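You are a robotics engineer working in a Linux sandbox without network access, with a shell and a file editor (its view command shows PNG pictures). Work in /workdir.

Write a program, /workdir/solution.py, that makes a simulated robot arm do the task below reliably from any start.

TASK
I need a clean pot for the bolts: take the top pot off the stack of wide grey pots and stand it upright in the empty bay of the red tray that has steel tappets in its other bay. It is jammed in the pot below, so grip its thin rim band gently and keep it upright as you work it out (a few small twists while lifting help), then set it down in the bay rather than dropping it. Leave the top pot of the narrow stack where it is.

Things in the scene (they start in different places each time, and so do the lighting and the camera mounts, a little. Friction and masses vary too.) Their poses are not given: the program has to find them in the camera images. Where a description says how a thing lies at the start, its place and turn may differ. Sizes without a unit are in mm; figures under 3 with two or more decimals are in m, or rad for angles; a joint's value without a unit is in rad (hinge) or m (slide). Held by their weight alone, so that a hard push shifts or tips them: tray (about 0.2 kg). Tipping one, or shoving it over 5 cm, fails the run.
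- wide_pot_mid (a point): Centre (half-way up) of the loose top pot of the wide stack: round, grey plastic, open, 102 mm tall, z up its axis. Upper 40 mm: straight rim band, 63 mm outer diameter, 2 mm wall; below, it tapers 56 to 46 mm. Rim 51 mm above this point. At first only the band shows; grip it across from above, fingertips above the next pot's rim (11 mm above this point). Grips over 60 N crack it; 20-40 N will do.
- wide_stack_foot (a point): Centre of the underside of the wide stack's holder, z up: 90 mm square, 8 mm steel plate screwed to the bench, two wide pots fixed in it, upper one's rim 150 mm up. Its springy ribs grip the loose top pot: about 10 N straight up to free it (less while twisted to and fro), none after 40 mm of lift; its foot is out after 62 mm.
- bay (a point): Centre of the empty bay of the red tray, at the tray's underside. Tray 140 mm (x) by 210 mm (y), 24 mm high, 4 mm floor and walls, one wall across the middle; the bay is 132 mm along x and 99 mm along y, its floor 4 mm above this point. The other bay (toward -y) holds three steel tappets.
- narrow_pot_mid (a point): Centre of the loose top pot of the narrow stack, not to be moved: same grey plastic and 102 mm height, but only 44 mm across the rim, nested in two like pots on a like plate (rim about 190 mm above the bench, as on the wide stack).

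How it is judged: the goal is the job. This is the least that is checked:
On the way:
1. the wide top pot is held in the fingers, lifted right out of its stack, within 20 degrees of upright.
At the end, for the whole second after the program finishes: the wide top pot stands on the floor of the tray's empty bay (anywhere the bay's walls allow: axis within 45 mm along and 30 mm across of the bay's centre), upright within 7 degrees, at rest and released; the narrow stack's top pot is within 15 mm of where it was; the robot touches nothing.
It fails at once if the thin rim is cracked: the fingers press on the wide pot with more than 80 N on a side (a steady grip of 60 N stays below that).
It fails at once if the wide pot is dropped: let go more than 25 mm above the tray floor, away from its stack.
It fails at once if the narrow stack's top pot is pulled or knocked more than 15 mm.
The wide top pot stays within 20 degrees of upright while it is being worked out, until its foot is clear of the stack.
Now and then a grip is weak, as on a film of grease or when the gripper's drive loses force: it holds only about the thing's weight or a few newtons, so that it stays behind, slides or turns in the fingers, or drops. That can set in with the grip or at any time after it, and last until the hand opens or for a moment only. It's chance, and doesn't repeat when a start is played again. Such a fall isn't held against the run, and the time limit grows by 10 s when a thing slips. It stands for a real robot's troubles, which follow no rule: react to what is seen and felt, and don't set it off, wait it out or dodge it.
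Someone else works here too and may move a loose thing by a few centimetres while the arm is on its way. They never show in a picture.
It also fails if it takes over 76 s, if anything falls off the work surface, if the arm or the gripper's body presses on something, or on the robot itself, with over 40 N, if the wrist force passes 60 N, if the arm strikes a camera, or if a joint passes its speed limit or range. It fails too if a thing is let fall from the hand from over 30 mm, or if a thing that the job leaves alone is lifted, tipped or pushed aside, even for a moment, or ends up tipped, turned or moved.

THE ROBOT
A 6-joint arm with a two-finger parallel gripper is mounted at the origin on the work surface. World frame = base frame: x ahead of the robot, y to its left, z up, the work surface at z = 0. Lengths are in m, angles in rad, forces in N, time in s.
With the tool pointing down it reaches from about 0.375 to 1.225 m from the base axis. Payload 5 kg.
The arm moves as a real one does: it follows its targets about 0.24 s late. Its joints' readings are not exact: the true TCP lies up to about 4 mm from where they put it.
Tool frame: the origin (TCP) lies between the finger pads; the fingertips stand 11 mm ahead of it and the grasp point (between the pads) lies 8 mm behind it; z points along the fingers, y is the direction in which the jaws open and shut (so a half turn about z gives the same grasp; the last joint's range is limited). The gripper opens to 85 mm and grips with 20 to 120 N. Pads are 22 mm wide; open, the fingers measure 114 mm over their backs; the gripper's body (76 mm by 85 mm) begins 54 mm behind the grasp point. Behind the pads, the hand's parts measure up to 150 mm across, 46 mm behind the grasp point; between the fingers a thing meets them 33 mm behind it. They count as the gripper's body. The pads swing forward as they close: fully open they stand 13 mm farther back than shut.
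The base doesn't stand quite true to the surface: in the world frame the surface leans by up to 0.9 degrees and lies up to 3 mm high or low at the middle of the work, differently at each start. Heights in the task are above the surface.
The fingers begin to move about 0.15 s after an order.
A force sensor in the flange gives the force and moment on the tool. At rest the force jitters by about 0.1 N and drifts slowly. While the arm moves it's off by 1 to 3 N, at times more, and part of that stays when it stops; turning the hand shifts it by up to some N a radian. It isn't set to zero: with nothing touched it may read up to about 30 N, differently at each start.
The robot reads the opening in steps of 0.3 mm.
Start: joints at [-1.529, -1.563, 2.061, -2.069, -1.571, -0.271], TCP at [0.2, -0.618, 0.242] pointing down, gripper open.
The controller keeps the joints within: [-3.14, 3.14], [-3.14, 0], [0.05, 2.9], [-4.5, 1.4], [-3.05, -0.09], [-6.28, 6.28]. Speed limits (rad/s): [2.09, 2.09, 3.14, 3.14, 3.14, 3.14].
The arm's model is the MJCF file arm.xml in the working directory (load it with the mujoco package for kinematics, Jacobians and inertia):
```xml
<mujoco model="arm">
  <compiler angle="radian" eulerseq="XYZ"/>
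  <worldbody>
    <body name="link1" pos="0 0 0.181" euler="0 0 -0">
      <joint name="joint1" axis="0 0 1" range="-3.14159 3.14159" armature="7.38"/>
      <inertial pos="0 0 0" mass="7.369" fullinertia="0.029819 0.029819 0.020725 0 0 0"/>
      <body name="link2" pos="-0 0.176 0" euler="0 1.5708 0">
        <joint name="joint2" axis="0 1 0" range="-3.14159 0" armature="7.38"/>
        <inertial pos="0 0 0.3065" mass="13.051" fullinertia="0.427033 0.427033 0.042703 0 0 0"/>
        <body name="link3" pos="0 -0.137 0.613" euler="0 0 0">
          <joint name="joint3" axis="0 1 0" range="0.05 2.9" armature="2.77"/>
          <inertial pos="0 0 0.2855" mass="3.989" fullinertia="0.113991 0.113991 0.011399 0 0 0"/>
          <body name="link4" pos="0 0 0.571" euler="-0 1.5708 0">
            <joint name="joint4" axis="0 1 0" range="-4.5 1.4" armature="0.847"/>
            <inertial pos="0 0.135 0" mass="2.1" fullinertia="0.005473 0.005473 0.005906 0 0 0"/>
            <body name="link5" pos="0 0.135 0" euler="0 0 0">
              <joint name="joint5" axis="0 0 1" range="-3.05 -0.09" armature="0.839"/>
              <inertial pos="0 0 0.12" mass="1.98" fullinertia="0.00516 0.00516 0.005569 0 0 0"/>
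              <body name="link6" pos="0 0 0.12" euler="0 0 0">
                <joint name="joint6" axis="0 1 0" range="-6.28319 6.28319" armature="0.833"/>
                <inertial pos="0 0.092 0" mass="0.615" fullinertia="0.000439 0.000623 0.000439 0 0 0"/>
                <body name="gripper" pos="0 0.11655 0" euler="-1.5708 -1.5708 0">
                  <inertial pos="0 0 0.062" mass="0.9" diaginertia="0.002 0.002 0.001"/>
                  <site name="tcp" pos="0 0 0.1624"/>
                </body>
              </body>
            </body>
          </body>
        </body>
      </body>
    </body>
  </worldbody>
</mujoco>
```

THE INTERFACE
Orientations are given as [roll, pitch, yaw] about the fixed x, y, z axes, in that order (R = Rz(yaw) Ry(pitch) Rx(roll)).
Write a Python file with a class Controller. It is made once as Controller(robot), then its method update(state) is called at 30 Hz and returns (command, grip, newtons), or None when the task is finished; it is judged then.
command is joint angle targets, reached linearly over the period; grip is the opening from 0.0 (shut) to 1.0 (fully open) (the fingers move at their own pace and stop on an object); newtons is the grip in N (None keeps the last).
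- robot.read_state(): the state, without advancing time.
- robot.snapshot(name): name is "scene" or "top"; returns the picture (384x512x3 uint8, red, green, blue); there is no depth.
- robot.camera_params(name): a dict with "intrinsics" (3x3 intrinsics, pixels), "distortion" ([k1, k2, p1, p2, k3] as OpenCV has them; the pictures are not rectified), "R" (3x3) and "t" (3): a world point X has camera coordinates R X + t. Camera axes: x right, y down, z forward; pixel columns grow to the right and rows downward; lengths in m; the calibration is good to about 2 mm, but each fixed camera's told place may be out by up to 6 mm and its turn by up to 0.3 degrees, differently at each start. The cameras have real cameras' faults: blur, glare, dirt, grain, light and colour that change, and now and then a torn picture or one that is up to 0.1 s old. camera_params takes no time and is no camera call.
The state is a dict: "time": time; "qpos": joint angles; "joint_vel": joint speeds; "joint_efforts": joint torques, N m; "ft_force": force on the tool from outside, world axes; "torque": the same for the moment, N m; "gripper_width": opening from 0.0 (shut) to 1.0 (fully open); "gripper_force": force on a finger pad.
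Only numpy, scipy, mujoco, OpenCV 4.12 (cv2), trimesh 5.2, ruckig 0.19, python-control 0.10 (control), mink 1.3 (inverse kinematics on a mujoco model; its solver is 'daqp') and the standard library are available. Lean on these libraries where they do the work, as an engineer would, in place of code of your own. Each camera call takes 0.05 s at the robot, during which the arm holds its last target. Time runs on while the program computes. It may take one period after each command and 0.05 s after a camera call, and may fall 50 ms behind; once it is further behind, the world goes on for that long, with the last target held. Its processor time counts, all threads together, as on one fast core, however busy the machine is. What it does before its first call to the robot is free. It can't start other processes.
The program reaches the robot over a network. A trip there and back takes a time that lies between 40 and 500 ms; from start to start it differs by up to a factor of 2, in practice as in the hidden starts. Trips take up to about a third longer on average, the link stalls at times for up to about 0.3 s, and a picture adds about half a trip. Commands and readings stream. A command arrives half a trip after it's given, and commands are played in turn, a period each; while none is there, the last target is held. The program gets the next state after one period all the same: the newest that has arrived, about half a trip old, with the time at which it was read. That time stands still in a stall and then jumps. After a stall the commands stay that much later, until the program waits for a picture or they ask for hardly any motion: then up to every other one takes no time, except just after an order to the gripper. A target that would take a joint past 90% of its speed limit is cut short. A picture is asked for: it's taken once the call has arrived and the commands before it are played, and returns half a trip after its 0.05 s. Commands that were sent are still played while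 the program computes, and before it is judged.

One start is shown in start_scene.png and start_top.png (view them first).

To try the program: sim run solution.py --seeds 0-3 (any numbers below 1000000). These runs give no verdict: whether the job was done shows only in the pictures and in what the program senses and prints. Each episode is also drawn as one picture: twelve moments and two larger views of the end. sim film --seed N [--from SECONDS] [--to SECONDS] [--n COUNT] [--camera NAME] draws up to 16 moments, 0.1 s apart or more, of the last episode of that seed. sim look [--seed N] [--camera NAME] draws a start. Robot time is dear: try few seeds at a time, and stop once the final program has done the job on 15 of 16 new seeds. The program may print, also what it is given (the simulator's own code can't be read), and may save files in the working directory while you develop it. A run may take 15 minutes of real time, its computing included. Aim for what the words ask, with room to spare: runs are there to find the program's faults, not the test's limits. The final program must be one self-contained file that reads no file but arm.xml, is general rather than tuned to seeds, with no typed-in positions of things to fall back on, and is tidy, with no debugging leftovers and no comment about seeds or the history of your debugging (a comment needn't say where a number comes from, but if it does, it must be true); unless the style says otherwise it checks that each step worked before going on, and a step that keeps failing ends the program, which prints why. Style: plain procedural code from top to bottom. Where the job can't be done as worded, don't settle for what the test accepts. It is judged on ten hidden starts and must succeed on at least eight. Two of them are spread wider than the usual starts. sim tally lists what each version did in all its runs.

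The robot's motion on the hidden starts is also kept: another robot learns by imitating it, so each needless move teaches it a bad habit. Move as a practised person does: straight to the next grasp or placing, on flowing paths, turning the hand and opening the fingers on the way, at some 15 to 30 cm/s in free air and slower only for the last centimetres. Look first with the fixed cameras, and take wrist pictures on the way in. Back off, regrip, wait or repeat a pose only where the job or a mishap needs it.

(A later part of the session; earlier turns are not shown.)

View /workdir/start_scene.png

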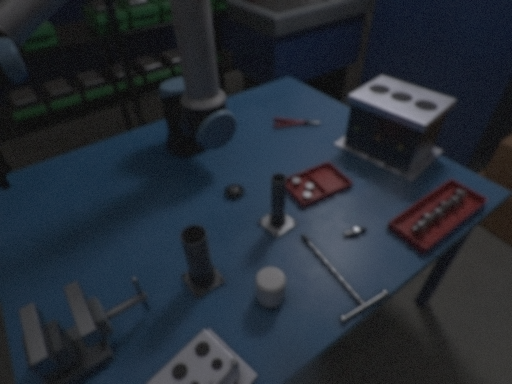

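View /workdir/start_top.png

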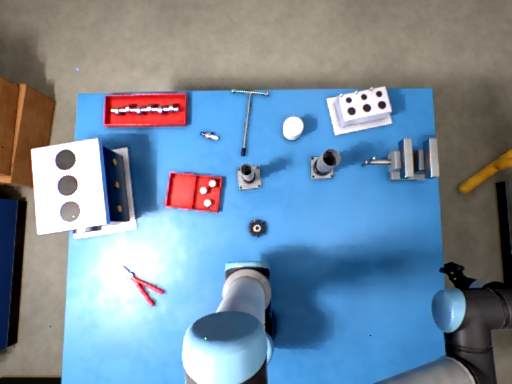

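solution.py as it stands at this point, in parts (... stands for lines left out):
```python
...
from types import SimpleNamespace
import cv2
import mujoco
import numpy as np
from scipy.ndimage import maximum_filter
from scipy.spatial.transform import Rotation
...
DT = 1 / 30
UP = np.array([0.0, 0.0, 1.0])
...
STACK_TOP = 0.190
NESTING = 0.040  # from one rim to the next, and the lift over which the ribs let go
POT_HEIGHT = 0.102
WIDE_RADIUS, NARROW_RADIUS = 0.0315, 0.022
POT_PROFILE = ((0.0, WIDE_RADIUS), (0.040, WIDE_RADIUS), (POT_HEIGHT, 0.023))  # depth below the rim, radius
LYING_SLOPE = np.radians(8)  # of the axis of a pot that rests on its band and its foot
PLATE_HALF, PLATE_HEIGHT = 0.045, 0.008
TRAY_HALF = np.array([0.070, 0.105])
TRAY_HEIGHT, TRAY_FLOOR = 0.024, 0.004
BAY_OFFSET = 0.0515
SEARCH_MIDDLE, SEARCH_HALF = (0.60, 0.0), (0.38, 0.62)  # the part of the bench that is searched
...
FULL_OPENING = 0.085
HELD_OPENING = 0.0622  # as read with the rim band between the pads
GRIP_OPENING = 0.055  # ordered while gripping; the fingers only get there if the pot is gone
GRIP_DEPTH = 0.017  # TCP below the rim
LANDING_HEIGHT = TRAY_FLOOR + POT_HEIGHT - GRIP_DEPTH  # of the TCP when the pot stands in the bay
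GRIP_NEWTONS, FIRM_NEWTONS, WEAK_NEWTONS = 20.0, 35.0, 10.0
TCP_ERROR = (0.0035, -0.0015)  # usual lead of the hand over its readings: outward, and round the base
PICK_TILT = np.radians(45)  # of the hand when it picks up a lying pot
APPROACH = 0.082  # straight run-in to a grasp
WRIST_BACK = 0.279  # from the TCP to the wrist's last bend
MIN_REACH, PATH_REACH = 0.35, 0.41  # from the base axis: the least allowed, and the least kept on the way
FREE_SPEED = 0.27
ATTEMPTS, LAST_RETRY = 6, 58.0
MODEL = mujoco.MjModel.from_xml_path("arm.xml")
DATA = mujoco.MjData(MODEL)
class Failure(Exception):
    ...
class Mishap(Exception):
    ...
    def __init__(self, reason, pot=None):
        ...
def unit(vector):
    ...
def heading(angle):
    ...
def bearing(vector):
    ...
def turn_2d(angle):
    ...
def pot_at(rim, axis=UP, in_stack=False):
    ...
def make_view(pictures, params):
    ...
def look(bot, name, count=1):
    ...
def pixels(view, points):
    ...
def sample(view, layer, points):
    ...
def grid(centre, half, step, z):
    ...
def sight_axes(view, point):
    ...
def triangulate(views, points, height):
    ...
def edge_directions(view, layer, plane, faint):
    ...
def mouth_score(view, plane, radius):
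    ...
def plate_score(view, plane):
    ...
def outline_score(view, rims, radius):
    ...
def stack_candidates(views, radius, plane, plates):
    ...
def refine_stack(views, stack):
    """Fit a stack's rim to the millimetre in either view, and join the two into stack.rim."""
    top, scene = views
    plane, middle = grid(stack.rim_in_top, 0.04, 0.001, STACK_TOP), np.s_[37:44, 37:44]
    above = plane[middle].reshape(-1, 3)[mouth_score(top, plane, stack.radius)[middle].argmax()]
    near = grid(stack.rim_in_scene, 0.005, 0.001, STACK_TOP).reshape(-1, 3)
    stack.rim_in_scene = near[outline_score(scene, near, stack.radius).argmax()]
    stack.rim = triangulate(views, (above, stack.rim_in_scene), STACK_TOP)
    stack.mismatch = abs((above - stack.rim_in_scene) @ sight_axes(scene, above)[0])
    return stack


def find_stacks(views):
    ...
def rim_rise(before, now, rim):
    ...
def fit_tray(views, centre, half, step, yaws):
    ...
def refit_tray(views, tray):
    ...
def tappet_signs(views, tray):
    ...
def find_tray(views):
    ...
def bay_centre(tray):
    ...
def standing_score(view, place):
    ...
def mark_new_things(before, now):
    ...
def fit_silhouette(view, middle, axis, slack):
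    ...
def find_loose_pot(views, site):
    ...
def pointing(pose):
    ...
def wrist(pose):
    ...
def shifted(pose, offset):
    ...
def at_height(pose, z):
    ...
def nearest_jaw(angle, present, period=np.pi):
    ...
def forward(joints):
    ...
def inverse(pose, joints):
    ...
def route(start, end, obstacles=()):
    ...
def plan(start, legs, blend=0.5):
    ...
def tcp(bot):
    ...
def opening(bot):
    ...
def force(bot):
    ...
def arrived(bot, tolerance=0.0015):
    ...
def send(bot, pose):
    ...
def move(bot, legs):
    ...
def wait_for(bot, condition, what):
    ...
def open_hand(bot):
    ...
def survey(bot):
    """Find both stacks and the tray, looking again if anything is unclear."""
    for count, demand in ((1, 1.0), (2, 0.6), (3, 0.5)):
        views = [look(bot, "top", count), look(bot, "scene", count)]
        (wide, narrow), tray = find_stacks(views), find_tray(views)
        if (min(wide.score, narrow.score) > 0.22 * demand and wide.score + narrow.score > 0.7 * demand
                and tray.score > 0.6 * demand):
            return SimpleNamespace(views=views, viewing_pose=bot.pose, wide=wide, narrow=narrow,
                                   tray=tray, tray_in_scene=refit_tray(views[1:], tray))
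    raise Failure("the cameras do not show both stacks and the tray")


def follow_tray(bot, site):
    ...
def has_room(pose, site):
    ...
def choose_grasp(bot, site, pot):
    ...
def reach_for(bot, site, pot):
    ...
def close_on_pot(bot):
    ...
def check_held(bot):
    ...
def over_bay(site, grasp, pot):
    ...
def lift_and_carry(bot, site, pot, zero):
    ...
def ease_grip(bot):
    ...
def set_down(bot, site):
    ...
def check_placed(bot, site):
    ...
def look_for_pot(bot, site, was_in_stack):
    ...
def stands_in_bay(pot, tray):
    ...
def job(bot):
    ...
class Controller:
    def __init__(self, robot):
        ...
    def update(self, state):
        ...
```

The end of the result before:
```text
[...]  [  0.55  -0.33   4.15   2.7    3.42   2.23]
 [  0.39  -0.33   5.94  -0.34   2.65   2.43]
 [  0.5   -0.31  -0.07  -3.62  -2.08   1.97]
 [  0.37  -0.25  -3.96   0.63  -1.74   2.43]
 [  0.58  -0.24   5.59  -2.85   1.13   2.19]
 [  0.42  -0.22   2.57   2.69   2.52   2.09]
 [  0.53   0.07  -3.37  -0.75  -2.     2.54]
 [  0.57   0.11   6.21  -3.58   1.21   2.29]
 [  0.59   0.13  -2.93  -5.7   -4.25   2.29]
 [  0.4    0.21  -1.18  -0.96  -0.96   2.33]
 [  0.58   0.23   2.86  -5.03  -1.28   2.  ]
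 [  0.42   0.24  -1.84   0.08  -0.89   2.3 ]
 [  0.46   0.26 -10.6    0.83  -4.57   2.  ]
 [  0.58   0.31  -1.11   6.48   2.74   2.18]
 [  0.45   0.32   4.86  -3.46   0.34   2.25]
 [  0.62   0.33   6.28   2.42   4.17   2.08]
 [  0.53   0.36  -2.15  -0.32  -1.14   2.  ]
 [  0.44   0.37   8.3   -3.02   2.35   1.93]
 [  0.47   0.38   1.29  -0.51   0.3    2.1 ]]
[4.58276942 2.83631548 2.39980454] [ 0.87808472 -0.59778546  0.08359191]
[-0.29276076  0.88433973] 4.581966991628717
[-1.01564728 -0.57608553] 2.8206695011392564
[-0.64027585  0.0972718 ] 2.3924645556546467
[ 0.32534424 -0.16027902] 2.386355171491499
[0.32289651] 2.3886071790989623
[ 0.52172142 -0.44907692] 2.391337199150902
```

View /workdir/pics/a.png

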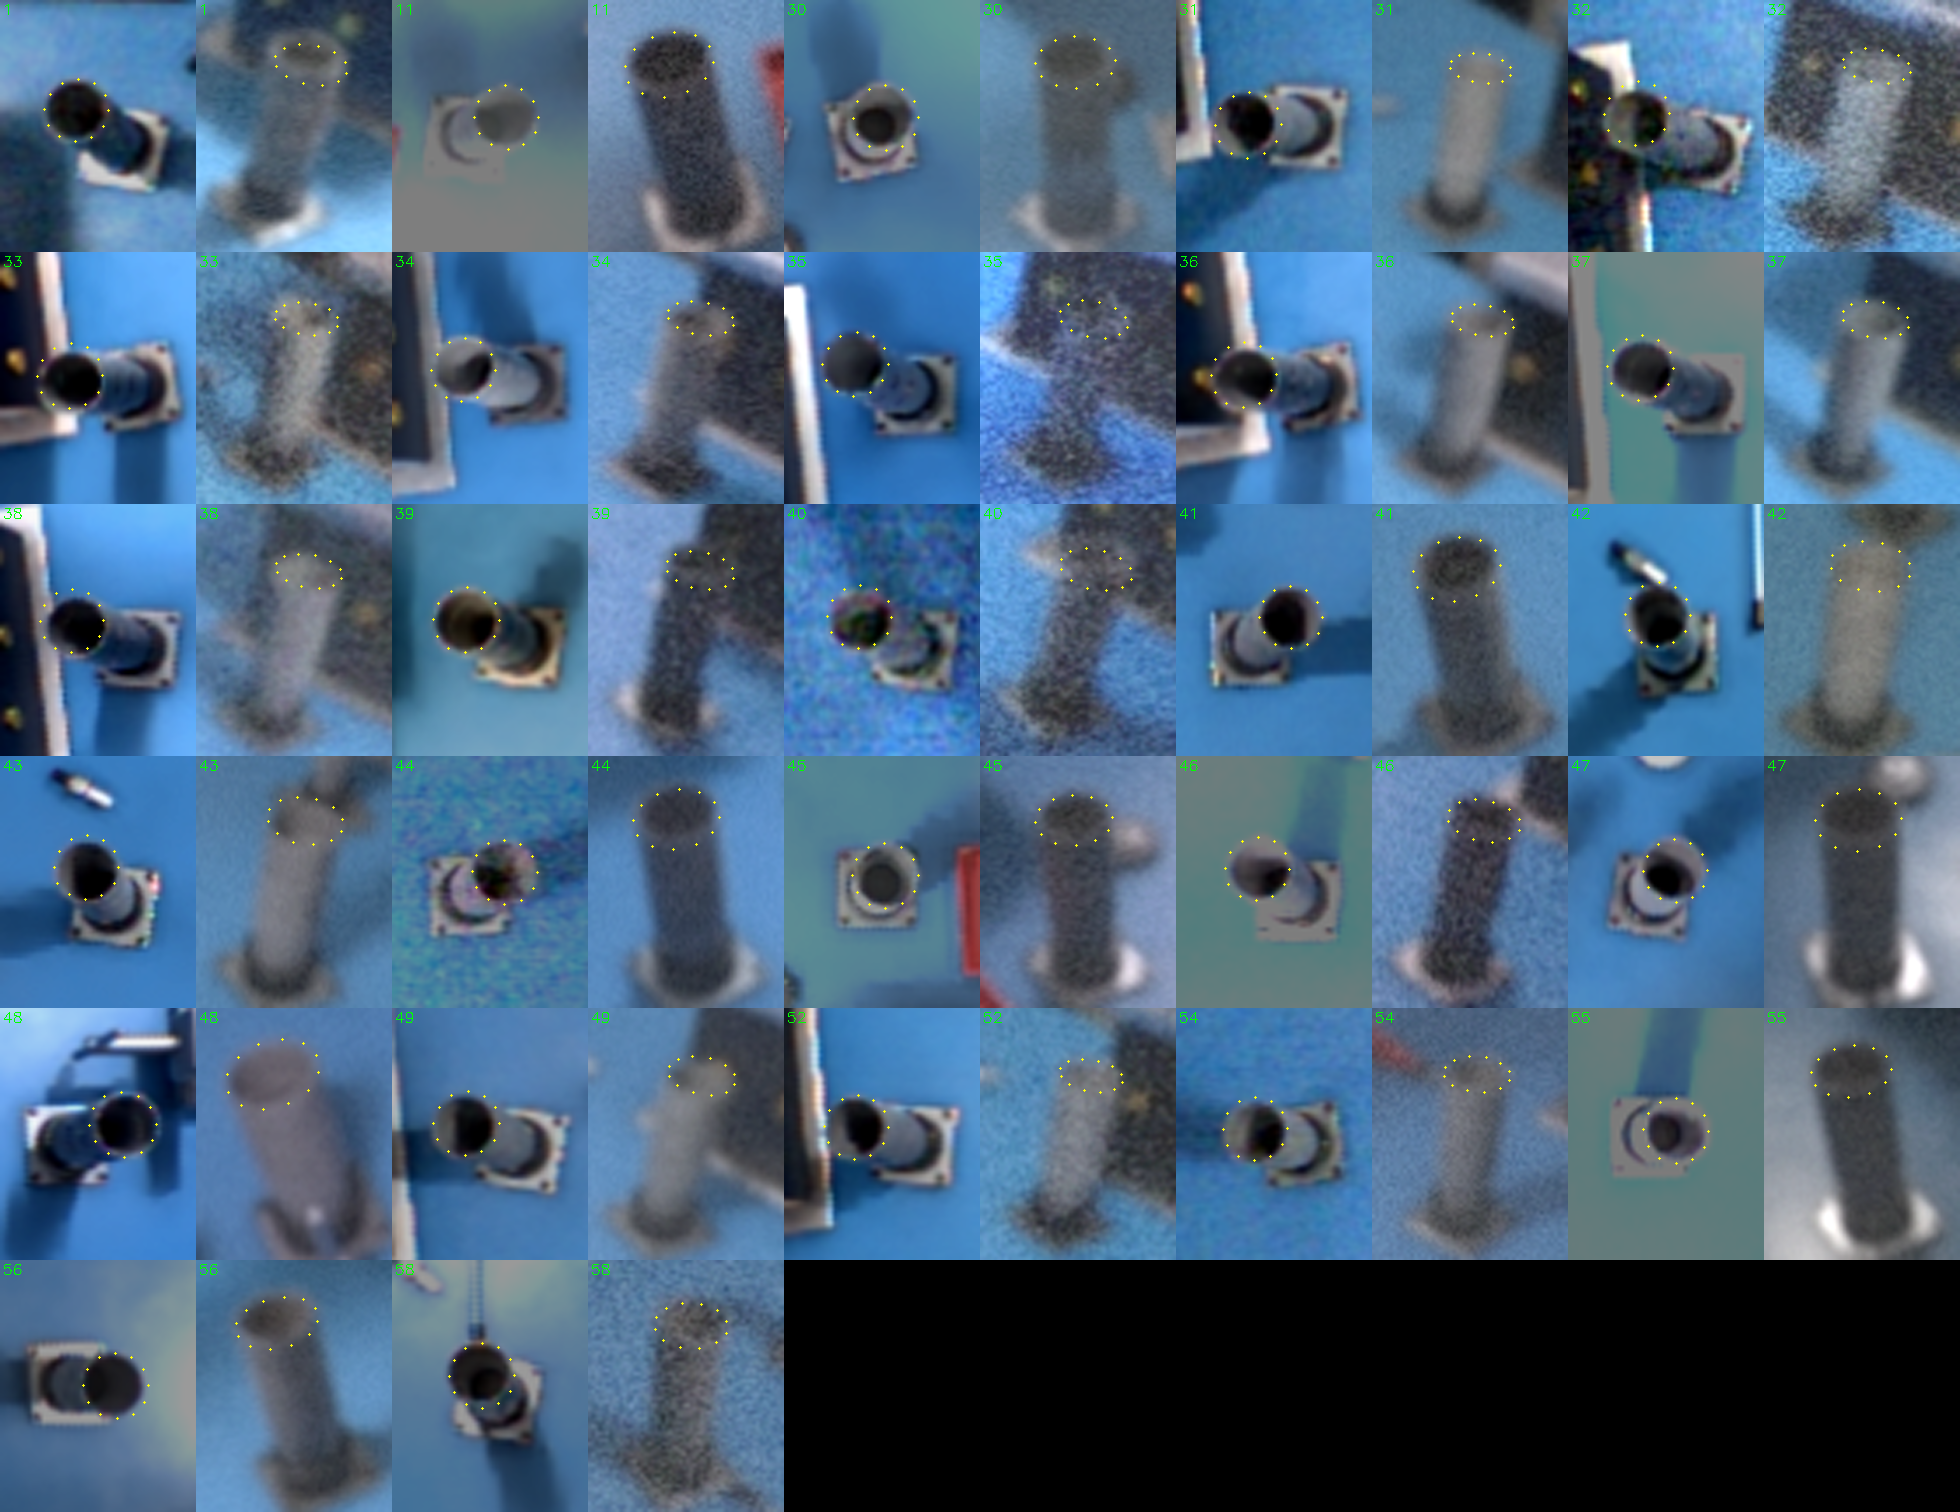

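```bash
cd /workdir; python - <<'E'
s=open('solution.py').read()
a=s.index("    for count, demand in");b=s.index("            return SimpleNamespace(views=")
s=s[:a]+'''    for count, slack in ((1, 0.0), (2, 0.1), (3, 0.2)):
        views = [look(bot, "top", count), look(bot, "scene", count)]
        (wide, narrow), tray = find_stacks(views), find_tray(views)
        seen = wide.score > 1.8 - slack and narrow.score > 1.6 - slack and tray.score > 0.6 - slack
        if seen and wide.mismatch < (0.016 if count == 1 else 0.025):
'''+s[b:]
s=s.replace('''and join the two into stack.rim."""''','''then join the two and note how far they disagree."""')''').replace('''disagree."""')''','''disagree."""''')
open('solution.py','w').write(s)
E
awk 'length>120' solution.py; sim run solution.py --seeds 301,447,406,426,404,469
```

```text
seed 301: ran (18.41 s, 0.44 s of it while the program computed)
  peaks (forces smoothed over 0.04 s; joint_speed as a share of its limit): {'wrist_N': 22.53, 'joint_speed': 0.33}
  printed:
    Done: the pot stands in the bay.
seed 447: ran (18.6 s, 0.41 s of it while the program computed)
  peaks (forces smoothed over 0.04 s; joint_speed as a share of its limit): {'wrist_N': 21.21, 'joint_speed': 0.33}
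  printed:
    Done: the pot stands in the bay.
seed 406: ran (20.11 s, 0.42 s of it while the program computed)
  peaks (forces smoothed over 0.04 s; joint_speed as a share of its limit): {'wrist_N': 20.28, 'joint_speed': 0.32}
  printed:
    Done: the pot stands in the bay.
seed 426: ran (16.52 s, 0.42 s of it while the program computed)
  peaks (forces smoothed over 0.04 s; joint_speed as a share of its limit): {'wrist_N': 26.48, 'joint_speed': 0.36}
  printed:
    Done: the pot stands in the bay.
seed 404: ran (16.54 s, 0.49 s of it while the program computed)
  peaks (forces smoothed over 0.04 s; joint_speed as a share of its limit): {'wrist_N': 21.7, 'joint_speed': 0.3}
  printed:
    Done: the pot stands in the bay.
seed 469: ran (17.48 s, 0.47 s of it while the program computed)
  peaks (forces smoothed over 0.04 s; joint_speed as a share of its limit): {'wrist_N': 39.8, 'joint_speed': 0.26}
  printed:
    Done: the pot stands in the bay.
seed 301 drawn, picture: /workdir/pics/film_96_301.png
seed 404 drawn, picture: /workdir/pics/film_96_404.png
seed 406 drawn, picture: /workdir/pics/film_96_406.png
seed 426 drawn, picture: /workdir/pics/film_96_426.png
seed 447 drawn, picture: /workdir/pics/film_96_447.png
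seed 469 drawn, picture: /workdir/pics/film_96_469.png
6 run
```

View /workdir/pics/film_96_301.png

```bash
cd /workdir; cat solution.py; sim tally | tail -30
```

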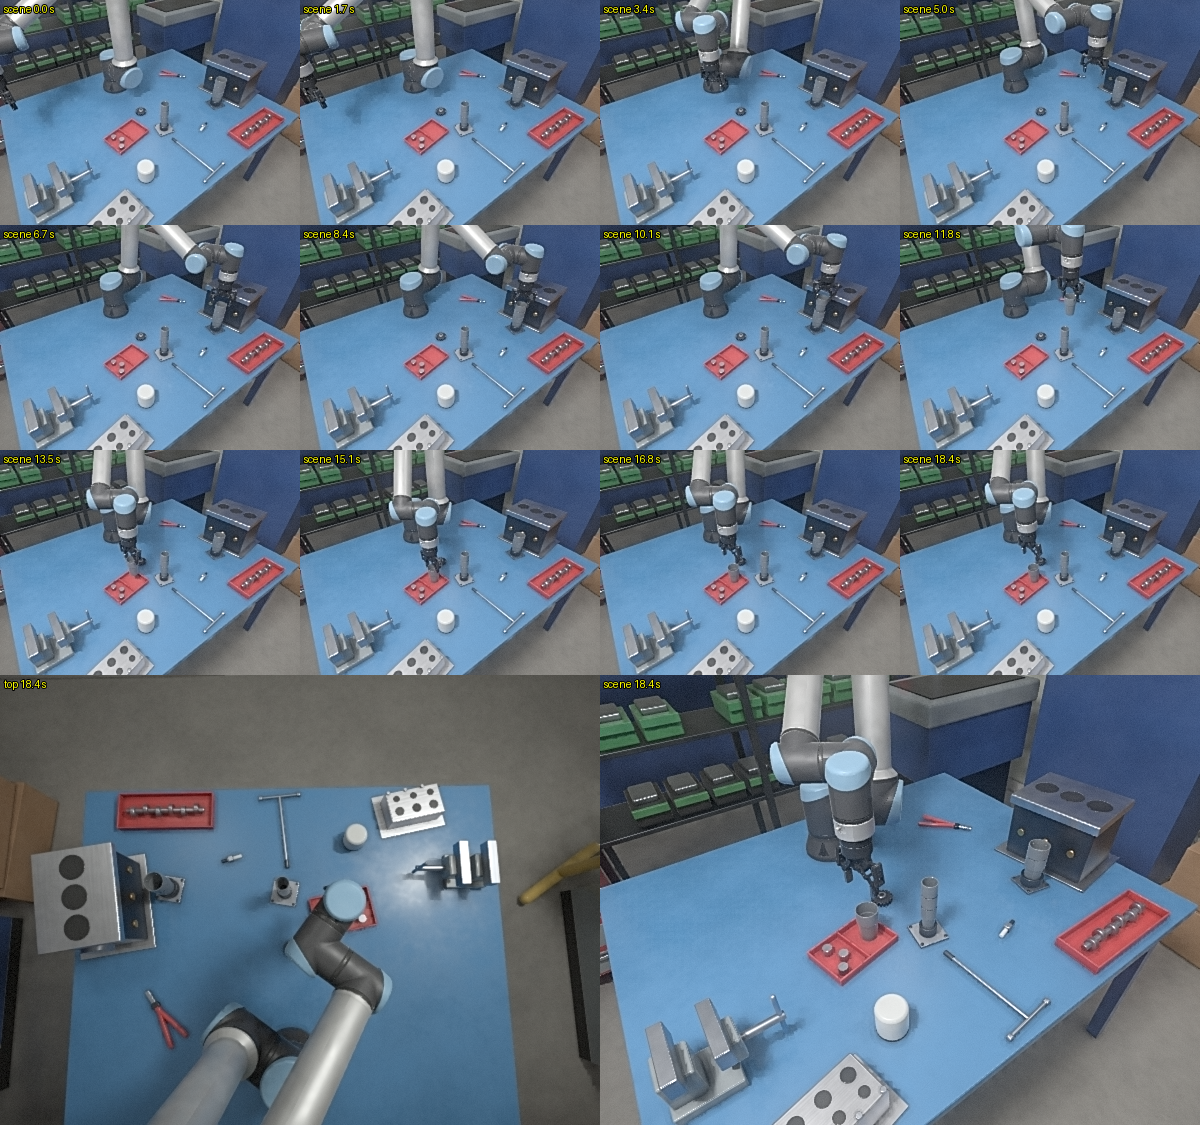

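```text
"""Take the top pot off the wide stack and stand it in the red tray's empty bay.

The job runs top to bottom in job(), near the end of the file. Steps that move the robot are
generators that yield one command a period. Units are m, rad, N and s.
"""
from types import SimpleNamespace

import cv2
import mujoco
import numpy as np
from scipy.ndimage import maximum_filter
from scipy.spatial.transform import Rotation

cv2.setNumThreads(1)

DT = 1 / 30
UP = np.array([0.0, 0.0, 1.0])

# The things.
STACK_TOP = 0.190
NESTING = 0.040  # from one rim to the next, and the lift over which the ribs let go
POT_HEIGHT = 0.102
WIDE_RADIUS, NARROW_RADIUS = 0.0315, 0.022
POT_PROFILE = ((0.0, WIDE_RADIUS), (0.040, WIDE_RADIUS), (POT_HEIGHT, 0.023))  # depth below the rim, radius
LYING_SLOPE = np.radians(8)  # of the axis of a pot that rests on its band and its foot
PLATE_HALF, PLATE_HEIGHT = 0.045, 0.008
TRAY_HALF = np.array([0.070, 0.105])
TRAY_HEIGHT, TRAY_FLOOR = 0.024, 0.004
BAY_OFFSET = 0.0515
SEARCH_MIDDLE, SEARCH_HALF = (0.60, 0.0), (0.38, 0.62)  # the part of the bench that is searched

# The hand and its motion.
FULL_OPENING = 0.085
HELD_OPENING = 0.0622  # as read with the rim band between the pads
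GRIP_OPENING = 0.055  # ordered while gripping; the fingers only get there if the pot is gone
GRIP_DEPTH = 0.017  # TCP below the rim
LANDING_HEIGHT = TRAY_FLOOR + POT_HEIGHT - GRIP_DEPTH  # of the TCP when the pot stands in the bay
GRIP_NEWTONS, FIRM_NEWTONS, WEAK_NEWTONS = 20.0, 35.0, 10.0
TCP_ERROR = (0.0035, -0.0015)  # usual lead of the hand over its readings: outward, and round the base
PICK_TILT = np.radians(45)  # of the hand when it picks up a lying pot
APPROACH = 0.082  # straight run-in to a grasp
WRIST_BACK = 0.279  # from the TCP to the wrist's last bend
MIN_REACH, PATH_REACH = 0.35, 0.41  # from the base axis: the least allowed, and the least kept on the way
FREE_SPEED = 0.27
ATTEMPTS, LAST_RETRY = 6, 58.0

MODEL = mujoco.MjModel.from_xml_path("arm.xml")
DATA = mujoco.MjData(MODEL)


class Failure(Exception):
    """The job cannot go on."""


class Mishap(Exception):
    """A step went wrong and can be tried again. Carries the pot's place if that is known."""

    def __init__(self, reason, pot=None):
        super().__init__(reason)
        self.pot = pot


def unit(vector):
    return vector / np.linalg.norm(vector, axis=-1, keepdims=True)


def heading(angle):
    return np.array([np.cos(angle), np.sin(angle), 0.0])


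def bearing(vector):
    return np.arctan2(vector[1], vector[0])


def turn_2d(angle):
    return np.array([[np.cos(angle), -np.sin(angle)], [np.sin(angle), np.cos(angle)]])


def pot_at(rim, axis=UP, in_stack=False):
    """The pot's place: the centre of its rim, and its axis from foot to rim."""
    return SimpleNamespace(rim=rim, axis=axis, in_stack=in_stack)


# ---------------------------------------------------------------- pictures

def make_view(pictures, params):
    """Rectify the mean of some pictures and split it into layers that depend little on the light."""
    K, R, t = (np.array(params[key]) for key in ("intrinsics", "R", "t"))
    rgb = cv2.undistort(np.mean(pictures, 0).astype(np.float32), K, np.array(params["distortion"]))
    r, g, b = cv2.split(cv2.GaussianBlur(rgb, (0, 0), 0.7))
    dark = 0.2 * np.median(b) + 0.1
    red = np.maximum(r - np.maximum(g, b), 0) / (r + dark)
    red_level = np.percentile(red, 99.5) + 0.01
    return {"P": K @ np.c_[R, t], "eye": -R.T @ t,
            "shade": np.log(0.5 * (b + g) + dark), "blue": np.log((b + dark) / (r + dark)),
            "red": np.minimum(red / (0.4 * red_level), 1).astype(np.float32)}


def look(bot, name, count=1):
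    return make_view([bot.robot.snapshot(name) for _ in range(count)], bot.robot.camera_params(name))


def pixels(view, points):
    h = points @ view["P"][:, :3].T + view["P"][:, 3]
    return (h[..., :2] / h[..., 2:]).astype(np.float32)


def sample(view, layer, points):
    """Read a layer where a 2-D array of world points appears in the picture."""
    return cv2.remap(view[layer], pixels(view, points), None, cv2.INTER_LINEAR, borderMode=cv2.BORDER_REPLICATE)


def grid(centre, half, step, z):
    xs, ys = (c + np.arange(-h, h + step / 2, step) for c, h in zip(centre, np.broadcast_to(half, 2)))
    x, y = np.meshgrid(xs, ys, indexing="ij")
    return np.stack([x, y, np.full_like(x, z)], -1)


def sight_axes(view, point):
    """The two directions across a camera's line of sight to a point: the level one and the other."""
    ray = unit(point - view["eye"])
    side = unit(np.cross(UP, ray))
    return side, np.cross(ray, side)


def triangulate(views, points, height):
    """The point nearest to both cameras' sight lines and to the height it is known to have."""
    weights, anchors = [1.5 * np.outer(UP, UP)], [height * UP]
    for view, point, trust_in_elevation in zip(views, points, (1.0, 0.4)):
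        side, over = sight_axes(view, point)
        weights.append(np.outer(side, side) + trust_in_elevation * np.outer(over, over))
        anchors.append(point)
    return np.linalg.solve(sum(weights), sum(w @ a for w, a in zip(weights, anchors)))


# ---------------------------------------------------------------- finding the stacks

def edge_directions(view, layer, plane, faint):
    """The layer's slope over a level grid, shortened to length 1, and less where the slope is faint."""
    slopes = np.array(np.gradient(sample(view, layer, plane), plane[1, 0, 0] - plane[0, 0, 0]))
    return (slopes / np.sqrt((slopes ** 2).sum(0) + faint ** 2)).astype(np.float32)


def mouth_score(view, plane, radius):
    """For each point of a level grid: how well a round mouth, mostly darker than its surroundings, fits (up to 1)."""
    step = plane[1, 0, 0] - plane[0, 0, 0]
    x, y = edge_directions(view, "shade", plane, 15.0)
    n = int(radius / step) + 3
    offsets = np.mgrid[-n:n + 1, -n:n + 1] * step
    distance = np.hypot(*offsets) + 1e-9
    ring = np.exp(-0.5 * ((distance - radius + 0.003) / 0.0012) ** 2)
    u, v = offsets / distance
    terms = ((x, u), (y, v), (x * x, u * u), (2 * x * y, u * v), (y * y, v * v))
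    return sum(cv2.filter2D(edges, -1, normal * ring / ring.sum()) for edges, normal in terms) / 2


def plate_score(view, plane):
    """For each point of a level grid: how well a grey square plate on the blue bench fits, at any yaw (up to 1)."""
    step = plane[1, 0, 0] - plane[0, 0, 0]
    edges = edge_directions(view, "blue", plane, 15.0)
    n = int(1.5 * PLATE_HALF / step) + 2
    offsets = np.moveaxis(np.mgrid[-n:n + 1, -n:n + 1] * step, 0, -1)
    scores = []
    for yaw in np.radians(np.arange(0, 90, 10)):
        local = offsets @ turn_2d(yaw)
        farthest = np.abs(local).max(-1, keepdims=True)
        border = np.exp(-0.5 * ((farthest - PLATE_HALF) / 0.002) ** 2)
        normals = (np.sign(local) * (np.abs(local) == farthest)) @ turn_2d(yaw).T * border / border.sum()
        scores.append(sum(cv2.filter2D(edges[k], -1, normals[..., k]) for k in (0, 1)))
    return np.max(scores, 0)


def outline_score(view, rims, radius):
    """For each rim centre: how well the outline of a grey stack below it fits (up to 1)."""
    away = unit((rims - view["eye"]) * [1, 1, 0])
    side = np.cross(UP, away)
    depth, arc = np.linspace(0.005, 0.115, 10), np.linspace(-1.2, 1.2, 8)
    angle = np.r_[np.full(10, np.pi / 2), np.full(10, -np.pi / 2), arc][:, None]
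    normals = np.cos(angle) * away[:, None] + np.sin(angle) * side[:, None]
    axis = rims[:, None] - np.r_[depth, depth, np.zeros(8)][:, None] * UP
    outer, inner = axis + (radius + 0.003) * normals, axis + (radius - 0.005) * normals
    shade, blue = (sample(view, key, outer) - sample(view, key, inner) for key in ("shade", "blue"))
    return np.tanh(np.hypot(np.maximum(shade, -0.8 * shade), np.maximum(blue, 0)) / 0.3).mean(1)


def stack_candidates(views, radius, plane, plates):
    """Likely stacks: a mouth over a plate from above, and an outline from the side."""
    top, scene = views
    fits = mouth_score(top, plane, radius) + plates
    peaks = np.argwhere(fits == maximum_filter(fits, 15))
    candidates = []
    for i, j in peaks[np.argsort(-fits[tuple(peaks.T)])[:12]]:
        near = grid(plane[i, j], 0.024, 0.003, STACK_TOP).reshape(-1, 3)
        outlines = outline_score(scene, near, radius)
        candidates.append(SimpleNamespace(score=fits[i, j] + outlines.max(), radius=radius,
                                          rim_in_top=plane[i, j], rim_in_scene=near[outlines.argmax()]))
    return candidates


def refine_stack(views, stack):
    """Fit a stack's rim to the millimetre in either view, then join the two and note how far they disagree."""
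    top, scene = views
    plane, middle = grid(stack.rim_in_top, 0.04, 0.001, STACK_TOP), np.s_[37:44, 37:44]
    above = plane[middle].reshape(-1, 3)[mouth_score(top, plane, stack.radius)[middle].argmax()]
    near = grid(stack.rim_in_scene, 0.005, 0.001, STACK_TOP).reshape(-1, 3)
    stack.rim_in_scene = near[outline_score(scene, near, stack.radius).argmax()]
    stack.rim = triangulate(views, (above, stack.rim_in_scene), STACK_TOP)
    stack.mismatch = abs((above - stack.rim_in_scene) @ sight_axes(scene, above)[0])
    return stack


def find_stacks(views):
    """Find the wide and the narrow stack. One can pass for the other, so the best pair is taken."""
    plates = plate_score(views[0], grid(SEARCH_MIDDLE, SEARCH_HALF, 0.002, PLATE_HEIGHT))
    plane = grid(SEARCH_MIDDLE, SEARCH_HALF, 0.002, STACK_TOP)
    wides, narrows = (stack_candidates(views, radius, plane, maximum_filter(plates, 3))
                      for radius in (WIDE_RADIUS, NARROW_RADIUS))
    pairs = [(wide, narrow) for wide in wides for narrow in narrows
             if np.linalg.norm(wide.rim_in_top - narrow.rim_in_top) > 2 * PLATE_HALF]
    return [refine_stack(views, stack) for stack in max(pairs, key=lambda pair: pair[0].score + pair[1].score)]


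def rim_rise(before, now, rim):
    """How far the top of a stack has moved up between two views; -NESTING if the top pot is gone."""
    side, over = sight_axes(before, rim)
    flat = grid((0, 0), (0.038, 0.032), 0.002, 0)
    patch = rim + flat[..., :1] * side + flat[..., 1:2] * over
    rises = np.arange(-0.044, 0.0441, 0.002)
    layers = np.array([[sample(view, key, patch + rise * UP) for key in ("shade", "blue")]
                       for view, rise in [(before, 0.0)] + [(now, rise) for rise in rises]])
    layers = unit((layers - layers.mean((2, 3), keepdims=True)).reshape(len(layers), -1))
    return rises[np.argmax(layers[1:] @ layers[0])]


# ---------------------------------------------------------------- finding the tray

def fit_tray(views, centre, half, step, yaws):
    """Best fit of the tray's red rectangle: its score (up to 1), centre and yaw."""
    n = int(0.2 / step)
    plane = grid(centre, np.add(half, n * step), step, TRAY_HEIGHT / 2)
    red = np.mean([sample(view, "red", plane) for view in views], 0)
    offsets = np.moveaxis(np.mgrid[-n:n + 1, -n:n + 1] * step, 0, -1)
    fits = []
    for yaw in yaws:
        outside = (np.abs(offsets @ turn_2d(yaw)) - TRAY_HALF).max(-1) - 0.002
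        template = -np.tanh(outside / 0.004) * (np.abs(outside) < 0.025)
        template[(outside > 0.02) & (outside < 0.06)] = -1.5  # tells it from a longer red tray
        template /= template[template > 0].sum()
        scores = cv2.matchTemplate(red, template.astype(np.float32), cv2.TM_CCORR)
        i, j = np.unravel_index(scores.argmax(), scores.shape)
        fits.append(SimpleNamespace(score=scores[i, j], centre=plane[i + n, j + n, :2], yaw=yaw))
    return max(fits, key=lambda fit: fit.score)


def refit_tray(views, tray):
    """Fit the tray again, within a hand's breadth of where it was."""
    tray = fit_tray(views, tray.centre, 0.08, 0.004, tray.yaw + np.radians(np.arange(-24, 25, 4)))
    return fit_tray(views, tray.centre, 0.006, 0.002, tray.yaw + np.radians([-2, 0, 2]))


def tappet_signs(views, tray):
    """How strongly small spots that are not red show in the tray's +y and -y bays."""
    plane = grid((0, 0), TRAY_HALF + 0.01, 0.002, 0.018)
    inside = (np.abs(plane[..., :2]) < TRAY_HALF - 0.012).all(-1)
    bays = [inside & (plane[..., 1] > 0.01), inside & (plane[..., 1] < -0.01)]
    plane[..., :2] = plane[..., :2] @ turn_2d(tray.yaw).T + tray.centre
    disc = cv2.getStructuringElement(cv2.MORPH_ELLIPSE, (23, 23))
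    top, scene = (cv2.morphologyEx(sample(view, "red", plane), cv2.MORPH_BLACKHAT, disc) for view in views)
    return [(top + 0.5 * scene)[bay].mean() for bay in bays]


def find_tray(views):
    """Find the tray, with the yaw that puts the empty bay toward its +y. No score if neither is empty."""
    tray = fit_tray(views, SEARCH_MIDDLE, SEARCH_HALF, 0.006, np.radians(np.arange(-90, 90, 7.5)))
    tray = refit_tray(views, tray)
    plus, minus = tappet_signs(views, tray)
    if plus > minus:
        tray.yaw += np.pi
    if min(plus, minus) >= 0.6 * max(plus, minus):
        tray.score = 0.0
    return tray


def bay_centre(tray):
    return tray.centre + turn_2d(tray.yaw) @ [0, BAY_OFFSET]


# ---------------------------------------------------------------- finding the pot once it has left the stack

def standing_score(view, place):
    """How well a pot fits that stands in the tray near a place: both flanks show, and it hides the red (up to 1)."""
    rims = grid(place, 0.018, 0.002, TRAY_FLOOR + POT_HEIGHT).reshape(-1, 3)
    depth = np.linspace(0.0, 0.09, 12)[:, None]
    axis, radius = rims[:, None] - depth * UP, np.interp(depth, *np.transpose(POT_PROFILE))
    flanks = []
    for sign in (-1, 1):
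        side = sign * sight_axes(view, rims[0])[0]
        outer, inner = axis + (radius + 0.005) * side, axis + (radius - 0.007) * side
        shade, blue = (sample(view, key, outer) - sample(view, key, inner) for key in ("shade", "blue"))
        flanks.append(np.tanh(np.hypot(np.maximum(shade, 0), blue) / 0.25).mean(1))
    hidden = 1 - sample(view, "red", axis[:, 8:11]).mean(1) ** 2
    return (np.sqrt(flanks[0] * flanks[1]) * np.minimum(hidden / 0.4, 1)).max()


def mark_new_things(before, now):
    """Add the layer "new" to a view: near 1 where something grey is that was not there before."""
    shade, blue = (now[key] - before[key] for key in ("shade", "blue"))
    shade, blue = (layer - cv2.blur(np.clip(layer, *np.percentile(layer, (15, 85))), (81, 81))
                   for layer in (shade, blue))
    # On the bench it takes the blue away, which a shadow does not; in glare it can only darken.
    on_bench = np.clip(-blue / np.maximum(0.8 * before["blue"], 0.15), 0, 1)
    in_glare = np.clip(-shade / 0.4, 0, 1) * (np.abs(before["blue"]) < 0.1)
    on_tray = before["red"] * (now["blue"] < 0.5 * np.percentile(now["blue"], 75))
    now["new"] = (np.maximum.reduce([on_bench, in_glare, on_tray]) * (1 - now["red"] ** 3)).astype(np.float32)


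def fit_silhouette(view, middle, axis, slack):
    """Slide the pot's silhouette by up to slack pixels over the new things: best score, and its middle."""
< truncated lines 319-511 >
...* across, 0.016) for side in (-1, 1)]
    balls += [(0.055 * back + side * 0.05 * across, 0.026) for side in (-1, 1)]
    balls += [(0.1 * back, 0.045), (0.19 * back, 0.05), (WRIST_BACK * back, 0.07)]
    for top, width in ((site.narrow.rim, NARROW_RADIUS), (site.wide.rim - NESTING * UP, WIDE_RADIUS)):
        for offset, radius in balls:
            for centre in (pose[:3] + offset - top, pose[:3] + offset - top + APPROACH * back):
                if np.hypot(max(np.linalg.norm(centre[:2]) - width, 0), max(centre[2], 0)) < radius + 0.008:
                    return False
    return True


def choose_grasp(bot, site, pot):
    """The pose that grips the pot across its rim band."""
    point = pot.rim - GRIP_DEPTH * pot.axis
    # The cameras fix a pot best across the scene camera's line of sight, so the jaws close that way if they can.
    jaw = nearest_jaw(bearing(pot.rim - site.views[1]["eye"]) + np.pi / 2, bot.pose[3] + 0.3)
    if pot.in_stack:
        return np.r_[point, jaw, 0.0]
    if pot.axis[2] > 0.9:
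        grasps = [np.r_[point, jaw + turn, 0.0] for turn in (0, 0.8, -0.8, 1.57)]
    else:
        # The hand leans back over the mouth, so that it has less to lean the other way to stand the pot up.
        jaw = nearest_jaw(bearing(pot.axis) + np.pi / 2, bot.pose[3])
        sign = -np.sign(np.cross(UP, heading(jaw)) @ pot.axis)
        grasps = [np.r_[point + 0.003 * pot.axis, jaw, sign * tilt] for tilt in (PICK_TILT, 0.65 * PICK_TILT)]
    for grasp in grasps:
        if has_room(grasp, site):
            return grasp
    raise Failure("the pot has fallen where the hand has no room to pick it up")


def reach_for(bot, site, pot):
    """Bring the open fingers around the rim band, backing off if one of them comes down on something."""
    grasp = choose_grasp(bot, site, pot)
    back = -pointing(grasp)
    legs = [(grasp, 0.04)]
    if np.linalg.norm(grasp[:3] - bot.pose[:3]) > 0.04:
        legs.insert(0, (shifted(grasp, (0.029 if pot.axis[2] > 0.9 else 0.045) * back), 0.12))
    if np.linalg.norm(grasp[:2] - bot.pose[:2]) > 0.02:
        entry = shifted(grasp, APPROACH * back)
        over = at_height(entry, max(entry[2], STACK_TOP + 0.055))
        legs = route(bot.pose, over, [(site.narrow.rim, 0.11, STACK_TOP + 0.055)]) + [(entry, 0.2)] + legs
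    poses = plan(bot.pose, legs)
    zero, torque_zero = force(bot), np.array(bot.state["torque"])
    for step in range(len(poses) + round(3.0 / DT)):
        yield from send(bot, poses[min(step, len(poses) - 1)])
        if np.linalg.norm(tcp(bot) - grasp[:3]) > 0.05:
            zero, torque_zero = force(bot), np.array(bot.state["torque"])
        elif (force(bot) - zero) @ back > 8:
            across = heading(grasp[3])
            side = np.sign((bot.state["torque"] - torque_zero) @ np.cross(across, back))
            yield from send(bot, np.r_[tcp(bot), grasp[3:]])
            yield from move(bot, [(shifted(grasp, 0.045 * back), 0.1)])
            yield from wait_for(bot, lambda: arrived(bot), "the hand to back off")
            aside = pot_at(pot.rim + 0.009 * side * across, pot.axis, pot.in_stack)
            raise Mishap("a finger came down on the pot", aside)
        if step >= len(poses) and arrived(bot, 0.004):
            return
    raise Failure("the hand does not reach the pot")


def close_on_pot(bot):
    """Close the fingers, and give way to whichever touches first until both bear on the band.

    Returns what the force sensor read before anything was touched.
    """
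    across, back, zero = heading(bot.pose[3]), -pointing(bot.pose), force(bot)
    aim, steady = bot.pose[:3], 0
    for _ in range(round(3.0 / DT)):
        bot.opening = max(GRIP_OPENING, bot.opening - 0.04 * DT)
        push, gap = force(bot) - zero, max(opening(bot) - HELD_OPENING, 0)
        if abs(push @ across) > 3 or push @ back > 10:
            # The pot's middle is half the remaining gap away, and the pads swing forward as they close it.
            sideways = (tcp(bot) - aim) @ across + np.sign(push @ across) * gap / 2 + push @ across / 20e3
            backward = (tcp(bot) - aim) @ back + gap / 5 + push @ back / 30e3
            aim = aim + sideways * across + backward * back
        way = aim - bot.pose[:3]
        yield from send(bot, shifted(bot.pose, way * min(1, 0.025 * DT / (np.linalg.norm(way) + 1e-9))))
        steady = steady + 1 if gap < 0.0013 and abs(push @ across) < 9 else 0
        if steady >= 4:
            break
    if abs(opening(bot) - HELD_OPENING) > 0.003:
        raise Mishap("the fingers did not close on the rim band")
    bot.empty_readings = set()
    return zero


def check_held(bot):
    """The pot is gone if the fingers have closed past it, or if the pads have felt nothing for a while."""
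    bot.empty_readings = set() if bot.state["gripper_force"] > 0.05 else bot.empty_readings | {bot.state["time"]}
    if opening(bot) < HELD_OPENING - 0.004 or len(bot.empty_readings) >= 5:
        raise Mishap("the pot has slipped out of the fingers")


def over_bay(site, grasp, pot):
    """The pose that holds the pot upright a little above the bay."""
    place = np.r_[bay_centre(site.tray), LANDING_HEIGHT]
    if pot.axis[2] > 0.9:
        # With its jaws along the bay, the whole hand stays over the tray.
        return np.r_[place + 0.06 * UP, nearest_jaw(site.tray.yaw, grasp[3]), 0.0]
    tilt = grasp[4] - np.sign(grasp[4]) * (np.pi / 2 - LYING_SLOPE)
    for turn in np.radians([0, 45, -45, 90, -90]):  # first choice: the hand leans over the tappets' bay
        jaw = nearest_jaw(site.tray.yaw + np.pi * (tilt < 0) + turn, grasp[3], 2 * np.pi)
        if has_room(np.r_[place, jaw, tilt], site):
            return np.r_[place + 0.06 * UP, jaw, tilt]
    raise Failure("the hand has no room to stand the pot up in the bay")


def lift_and_carry(bot, site, pot, zero):
    """Work the pot out of its stack, if it is in it, and bring it over the bay in the same movement."""
    start, hover = bot.pose, over_bay(site, bot.pose, pot)
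    risen = pot.rim[2] - site.wide.rim[2] if pot.in_stack else np.inf
    jam = max(NESTING - risen, 0.002)
    hang = POT_HEIGHT - GRIP_DEPTH + 0.04  # with room for a pot that has slid down in the fingers
    clear = at_height(start, STACK_TOP - NESTING + hang)
    obstacles = [(site.wide.rim, 0.08, clear[2]), (site.narrow.rim, 0.11, STACK_TOP + hang)]
    poses = plan(start, [(shifted(start, jam * UP), 0.025), (clear, 0.15)]
                 + route(clear, at_height(hover, 0.21), obstacles) + [(hover, 0.18)])
    # Twist to and fro for as long as the ribs grip.
    n = round(jam / 0.025 / DT) + 6
    phase = np.linspace(0, np.pi, n)
    poses[:n, 3] += 0.13 * np.sin(2 * round(n / 27) * phase) * np.sqrt(np.abs(np.sin(phase)))

    z, slid, weak, in_stack = tcp(bot)[2], 0.0, 0, pot.in_stack
    for pose in poses:
        yield from send(bot, pose)
        check_held(bot)
        weak = weak + 1 if bot.state["gripper_force"] < WEAK_NEWTONS else 0
        in_stack = in_stack and risen + pose[2] - start[2] < NESTING + 0.015
        if in_stack:
            # The ribs pull back on a pot that comes along, the less the higher it is.
            lift, z = tcp(bot)[2] - z, tcp(bot)[2]
            pull, hold = (zero - force(bot))[2], 1 - (risen + z - start[2]) / NESTING
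            slid += lift if hold > 0.45 and pull < 6 * hold else 0
            if weak >= 3 or slid > 0.009:
                raise Mishap("the grip is too weak to pull the pot out")
            if pull > 35:
                higher = pot_at(np.r_[start[:2], pot.rim[2] + 0.008], in_stack=True)
                raise Mishap("the fingers have caught the pot below", higher)
        elif weak >= 3:
            bot.newtons = FIRM_NEWTONS  # with nothing under the pot, all that can be done is to squeeze harder


def ease_grip(bot):
    """Back the fingers off by fractions of a millimetre to a light hold; to be advanced once a period.

    The arm is stiff and the link is slow, so the pot has to yield in the fingers as it lands.
    """
    while bot.state["gripper_force"] < WEAK_NEWTONS:
        yield
    eased_from = level = bot.state["gripper_force"]
    bot.opening = opening(bot) + (level - 7) * 1.8e-5
    since = bot.state["time"]
    while True:
        yield
        pressure, time = bot.state["gripper_force"], bot.state["time"]
        if abs(pressure - level) > 0.5:
            level, since = pressure, time
        # The next step waits for the last one to show, or to have clearly done nothing.
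        if pressure > 8.5 and time - since > (0.09 if pressure < eased_from - 1 else 3.0):
            bot.opening += min(pressure - 6, 14) * 3e-5
            eased_from, since = pressure, time


def set_down(bot, site):
    """Lower the pot until it touches the bay's floor, let go and lift the hand clear."""
    easing = ease_grip(bot)
    next(easing)
    yield from send(bot, bot.pose)  # the fingers ease while the picture is taken
    follow_tray(bot, site)
    floor = LANDING_HEIGHT
    above = np.r_[bay_centre(site.tray), floor + 0.04, bot.pose[3:]]
    poses = plan(bot.pose, [(above, 0.12), (at_height(above, floor + 0.013), 0.06),
                            (at_height(above, floor - 0.014), 0.016)], blend=0.4)
    recent, step = [force(bot)[2]] * 12, 0
    for _ in range(round(12.0 / DT)):
        next(easing)
        # While the grip is still firm, the last millimetres are taken at a creep.
        step += 0.25 if bot.state["gripper_force"] > 14 and bot.pose[2] < floor + 0.011 else 1
        yield from send(bot, poses[min(int(step), len(poses) - 1)])
        check_held(bot)
        recent = recent[1:] + [force(bot)[2]]
        touched = tcp(bot)[2] < floor + 0.035 and min(recent[-2:]) - np.median(recent[:8]) > 3.5
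        if touched or (step >= len(poses) and arrived(bot)):
            break
    else:
        raise Failure("the pot does not reach the bay's floor")
    bot.pose = at_height(bot.pose, max(bot.pose[2], tcp(bot)[2] - 0.001))
    yield from open_hand(bot)
    yield from move(bot, [(shifted(bot.pose, -0.085 * pointing(bot.pose)), 0.16)])


def check_placed(bot, site):
    """Look whether the pot stands in the bay."""
    yield from wait_for(bot, lambda: arrived(bot, 0.02), "the hand to lift")
    if standing_score(look(bot, "scene"), bay_centre(site.tray_in_scene)) < 0.3:
        raise Mishap("the pot is not to be seen standing in the bay")


def look_for_pot(bot, site, was_in_stack):
    """Find the pot after a mishap: in the stack, or else on the bench, with the arm out of the way."""
    at_stack = was_in_stack and np.linalg.norm(bot.pose[:2] - site.wide.rim[:2]) < 0.02
    if not at_stack:
        yield from move(bot, [(at_height(bot.pose, max(bot.pose[2], 0.28)), 0.2)])
    if was_in_stack:
        rise = rim_rise(site.views[1], look(bot, "scene"), site.wide.rim_in_scene)
        if rise > -NESTING / 2:
            return pot_at(site.wide.rim + max(rise, 0) * UP, in_stack=True)
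    up = at_height(bot.pose, max(bot.pose[2], 0.28))
    yield from move(bot, [(up, 0.2)] + route(up, site.viewing_pose, [(site.narrow.rim, 0.11, 0.28)]))
    yield from wait_for(bot, lambda: arrived(bot, 0.01), "the arm to clear the view")
    follow_tray(bot, site)
    return find_loose_pot([look(bot, "top", 2), look(bot, "scene", 2)], site)


def stands_in_bay(pot, tray):
    offset = (pot.rim[:2] - bay_centre(tray)) @ turn_2d(tray.yaw)
    return not pot.in_stack and pot.axis[2] > 0.9 and (np.abs(offset) < [0.043, 0.027]).all()


def job(bot):
    site = survey(bot)
    pot = pot_at(site.wide.rim, in_stack=True)
    for _ in range(ATTEMPTS):
        try:
            yield from reach_for(bot, site, pot)
            zero = yield from close_on_pot(bot)
            if pot.in_stack:
                site.wide.rim = np.r_[bot.pose[:2], site.wide.rim[2]]  # touch places it better than the cameras
            yield from lift_and_carry(bot, site, pot, zero)
            yield from set_down(bot, site)
            yield from check_placed(bot, site)
            break
        except Mishap as mishap:
            print(f"At {bot.state['time']:.1f} s: {mishap}.")
            yield from open_hand(bot)
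            pot = mishap.pot or (yield from look_for_pot(bot, site, pot.in_stack))
            if stands_in_bay(pot, site.tray):
                break
            if bot.state["time"] > LAST_RETRY:
                raise Failure("no time is left for another attempt")
    else:
        raise Failure(f"{ATTEMPTS} attempts have failed")
    print("Done: the pot stands in the bay.")


class Controller:
    def __init__(self, robot):
        self.bot = SimpleNamespace(robot=robot, state=None, opening=FULL_OPENING, newtons=GRIP_NEWTONS)
        self.steps = job(self.bot)

    def update(self, state):
        bot = self.bot
        if bot.state is None:
            bot.joints = np.array(state["qpos"])
            position, rotation = forward(bot.joints)
            bot.pose = np.r_[position, bearing(rotation[:, 1]), 0.0]
        bot.state = state
        try:
            return next(self.steps, None)
        except Failure as failure:
            print(f"Stopped: {failure}.")
            return None
versions 1-4: 20 runs
version 5, dev/run.py: 6 runs, on seeds 8-13; peak wrist force 47 N, highest fall 0 mm, largest shift of a thing to be left alone 0 mm
version 6, dev/collect.py: 37 runs, on seeds 100-119,301,402,404-406,414-416,429-431,438,447,459,463,469-470; peak wrist force 0 N, highest fall 0 mm, largest shift of a thing to be left alone 0 mm
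version 7, dev/run.py: 8 runs, on seeds 14-21; peak wrist force 57 N, highest fall 4 mm, largest shift of a thing to be left alone 0 mm
version 8, dev/run.py: 4 runs, on seeds 14-17; peak wrist force 55 N, highest fall 184 mm, largest shift of a thing to be left alone 0 mm
version 9, dev/run_tray.py: 1 runs, on seeds 19; peak wrist force 25 N, highest fall 0 mm, largest shift of a thing to be left alone 0 mm
version 10, dev/run_aim.py: 1 runs, on seeds 17; peak wrist force 62 N, highest fall 0 mm, largest shift of a thing to be left alone 0 mm
version 11, dev/run_half.py: 1 runs, on seeds 18; peak wrist force 33 N, highest fall 0 mm, largest shift of a thing to be left alone 0 mm
version 12, dev/run_bay.py: 1 runs, on seeds 20; peak wrist force 41 N, highest fall 48 mm, largest shift of a thing to be left alone 0 mm
version 13, dev/run_bay.py: 2 runs, on seeds 8,20; peak wrist force 41 N, highest fall 48 mm, largest shift of a thing to be left alone 0 mm
version 14, dev/run_drop.py: 1 runs, on seeds 9; peak wrist force 14 N, highest fall 194 mm, largest shift of a thing to be left alone 0 mm
version 15, solution.py: 8 runs, on seeds 300-307; peak wrist force 34 N, highest fall 0 mm, largest shift of a thing to be left alone 0 mm
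version 16, solution.py as it stands: 6 runs, on seeds 301,404,406,426,447,469; peak wrist force 40 N, highest fall 0 mm, largest shift of a thing to be left alone 0 mm
```

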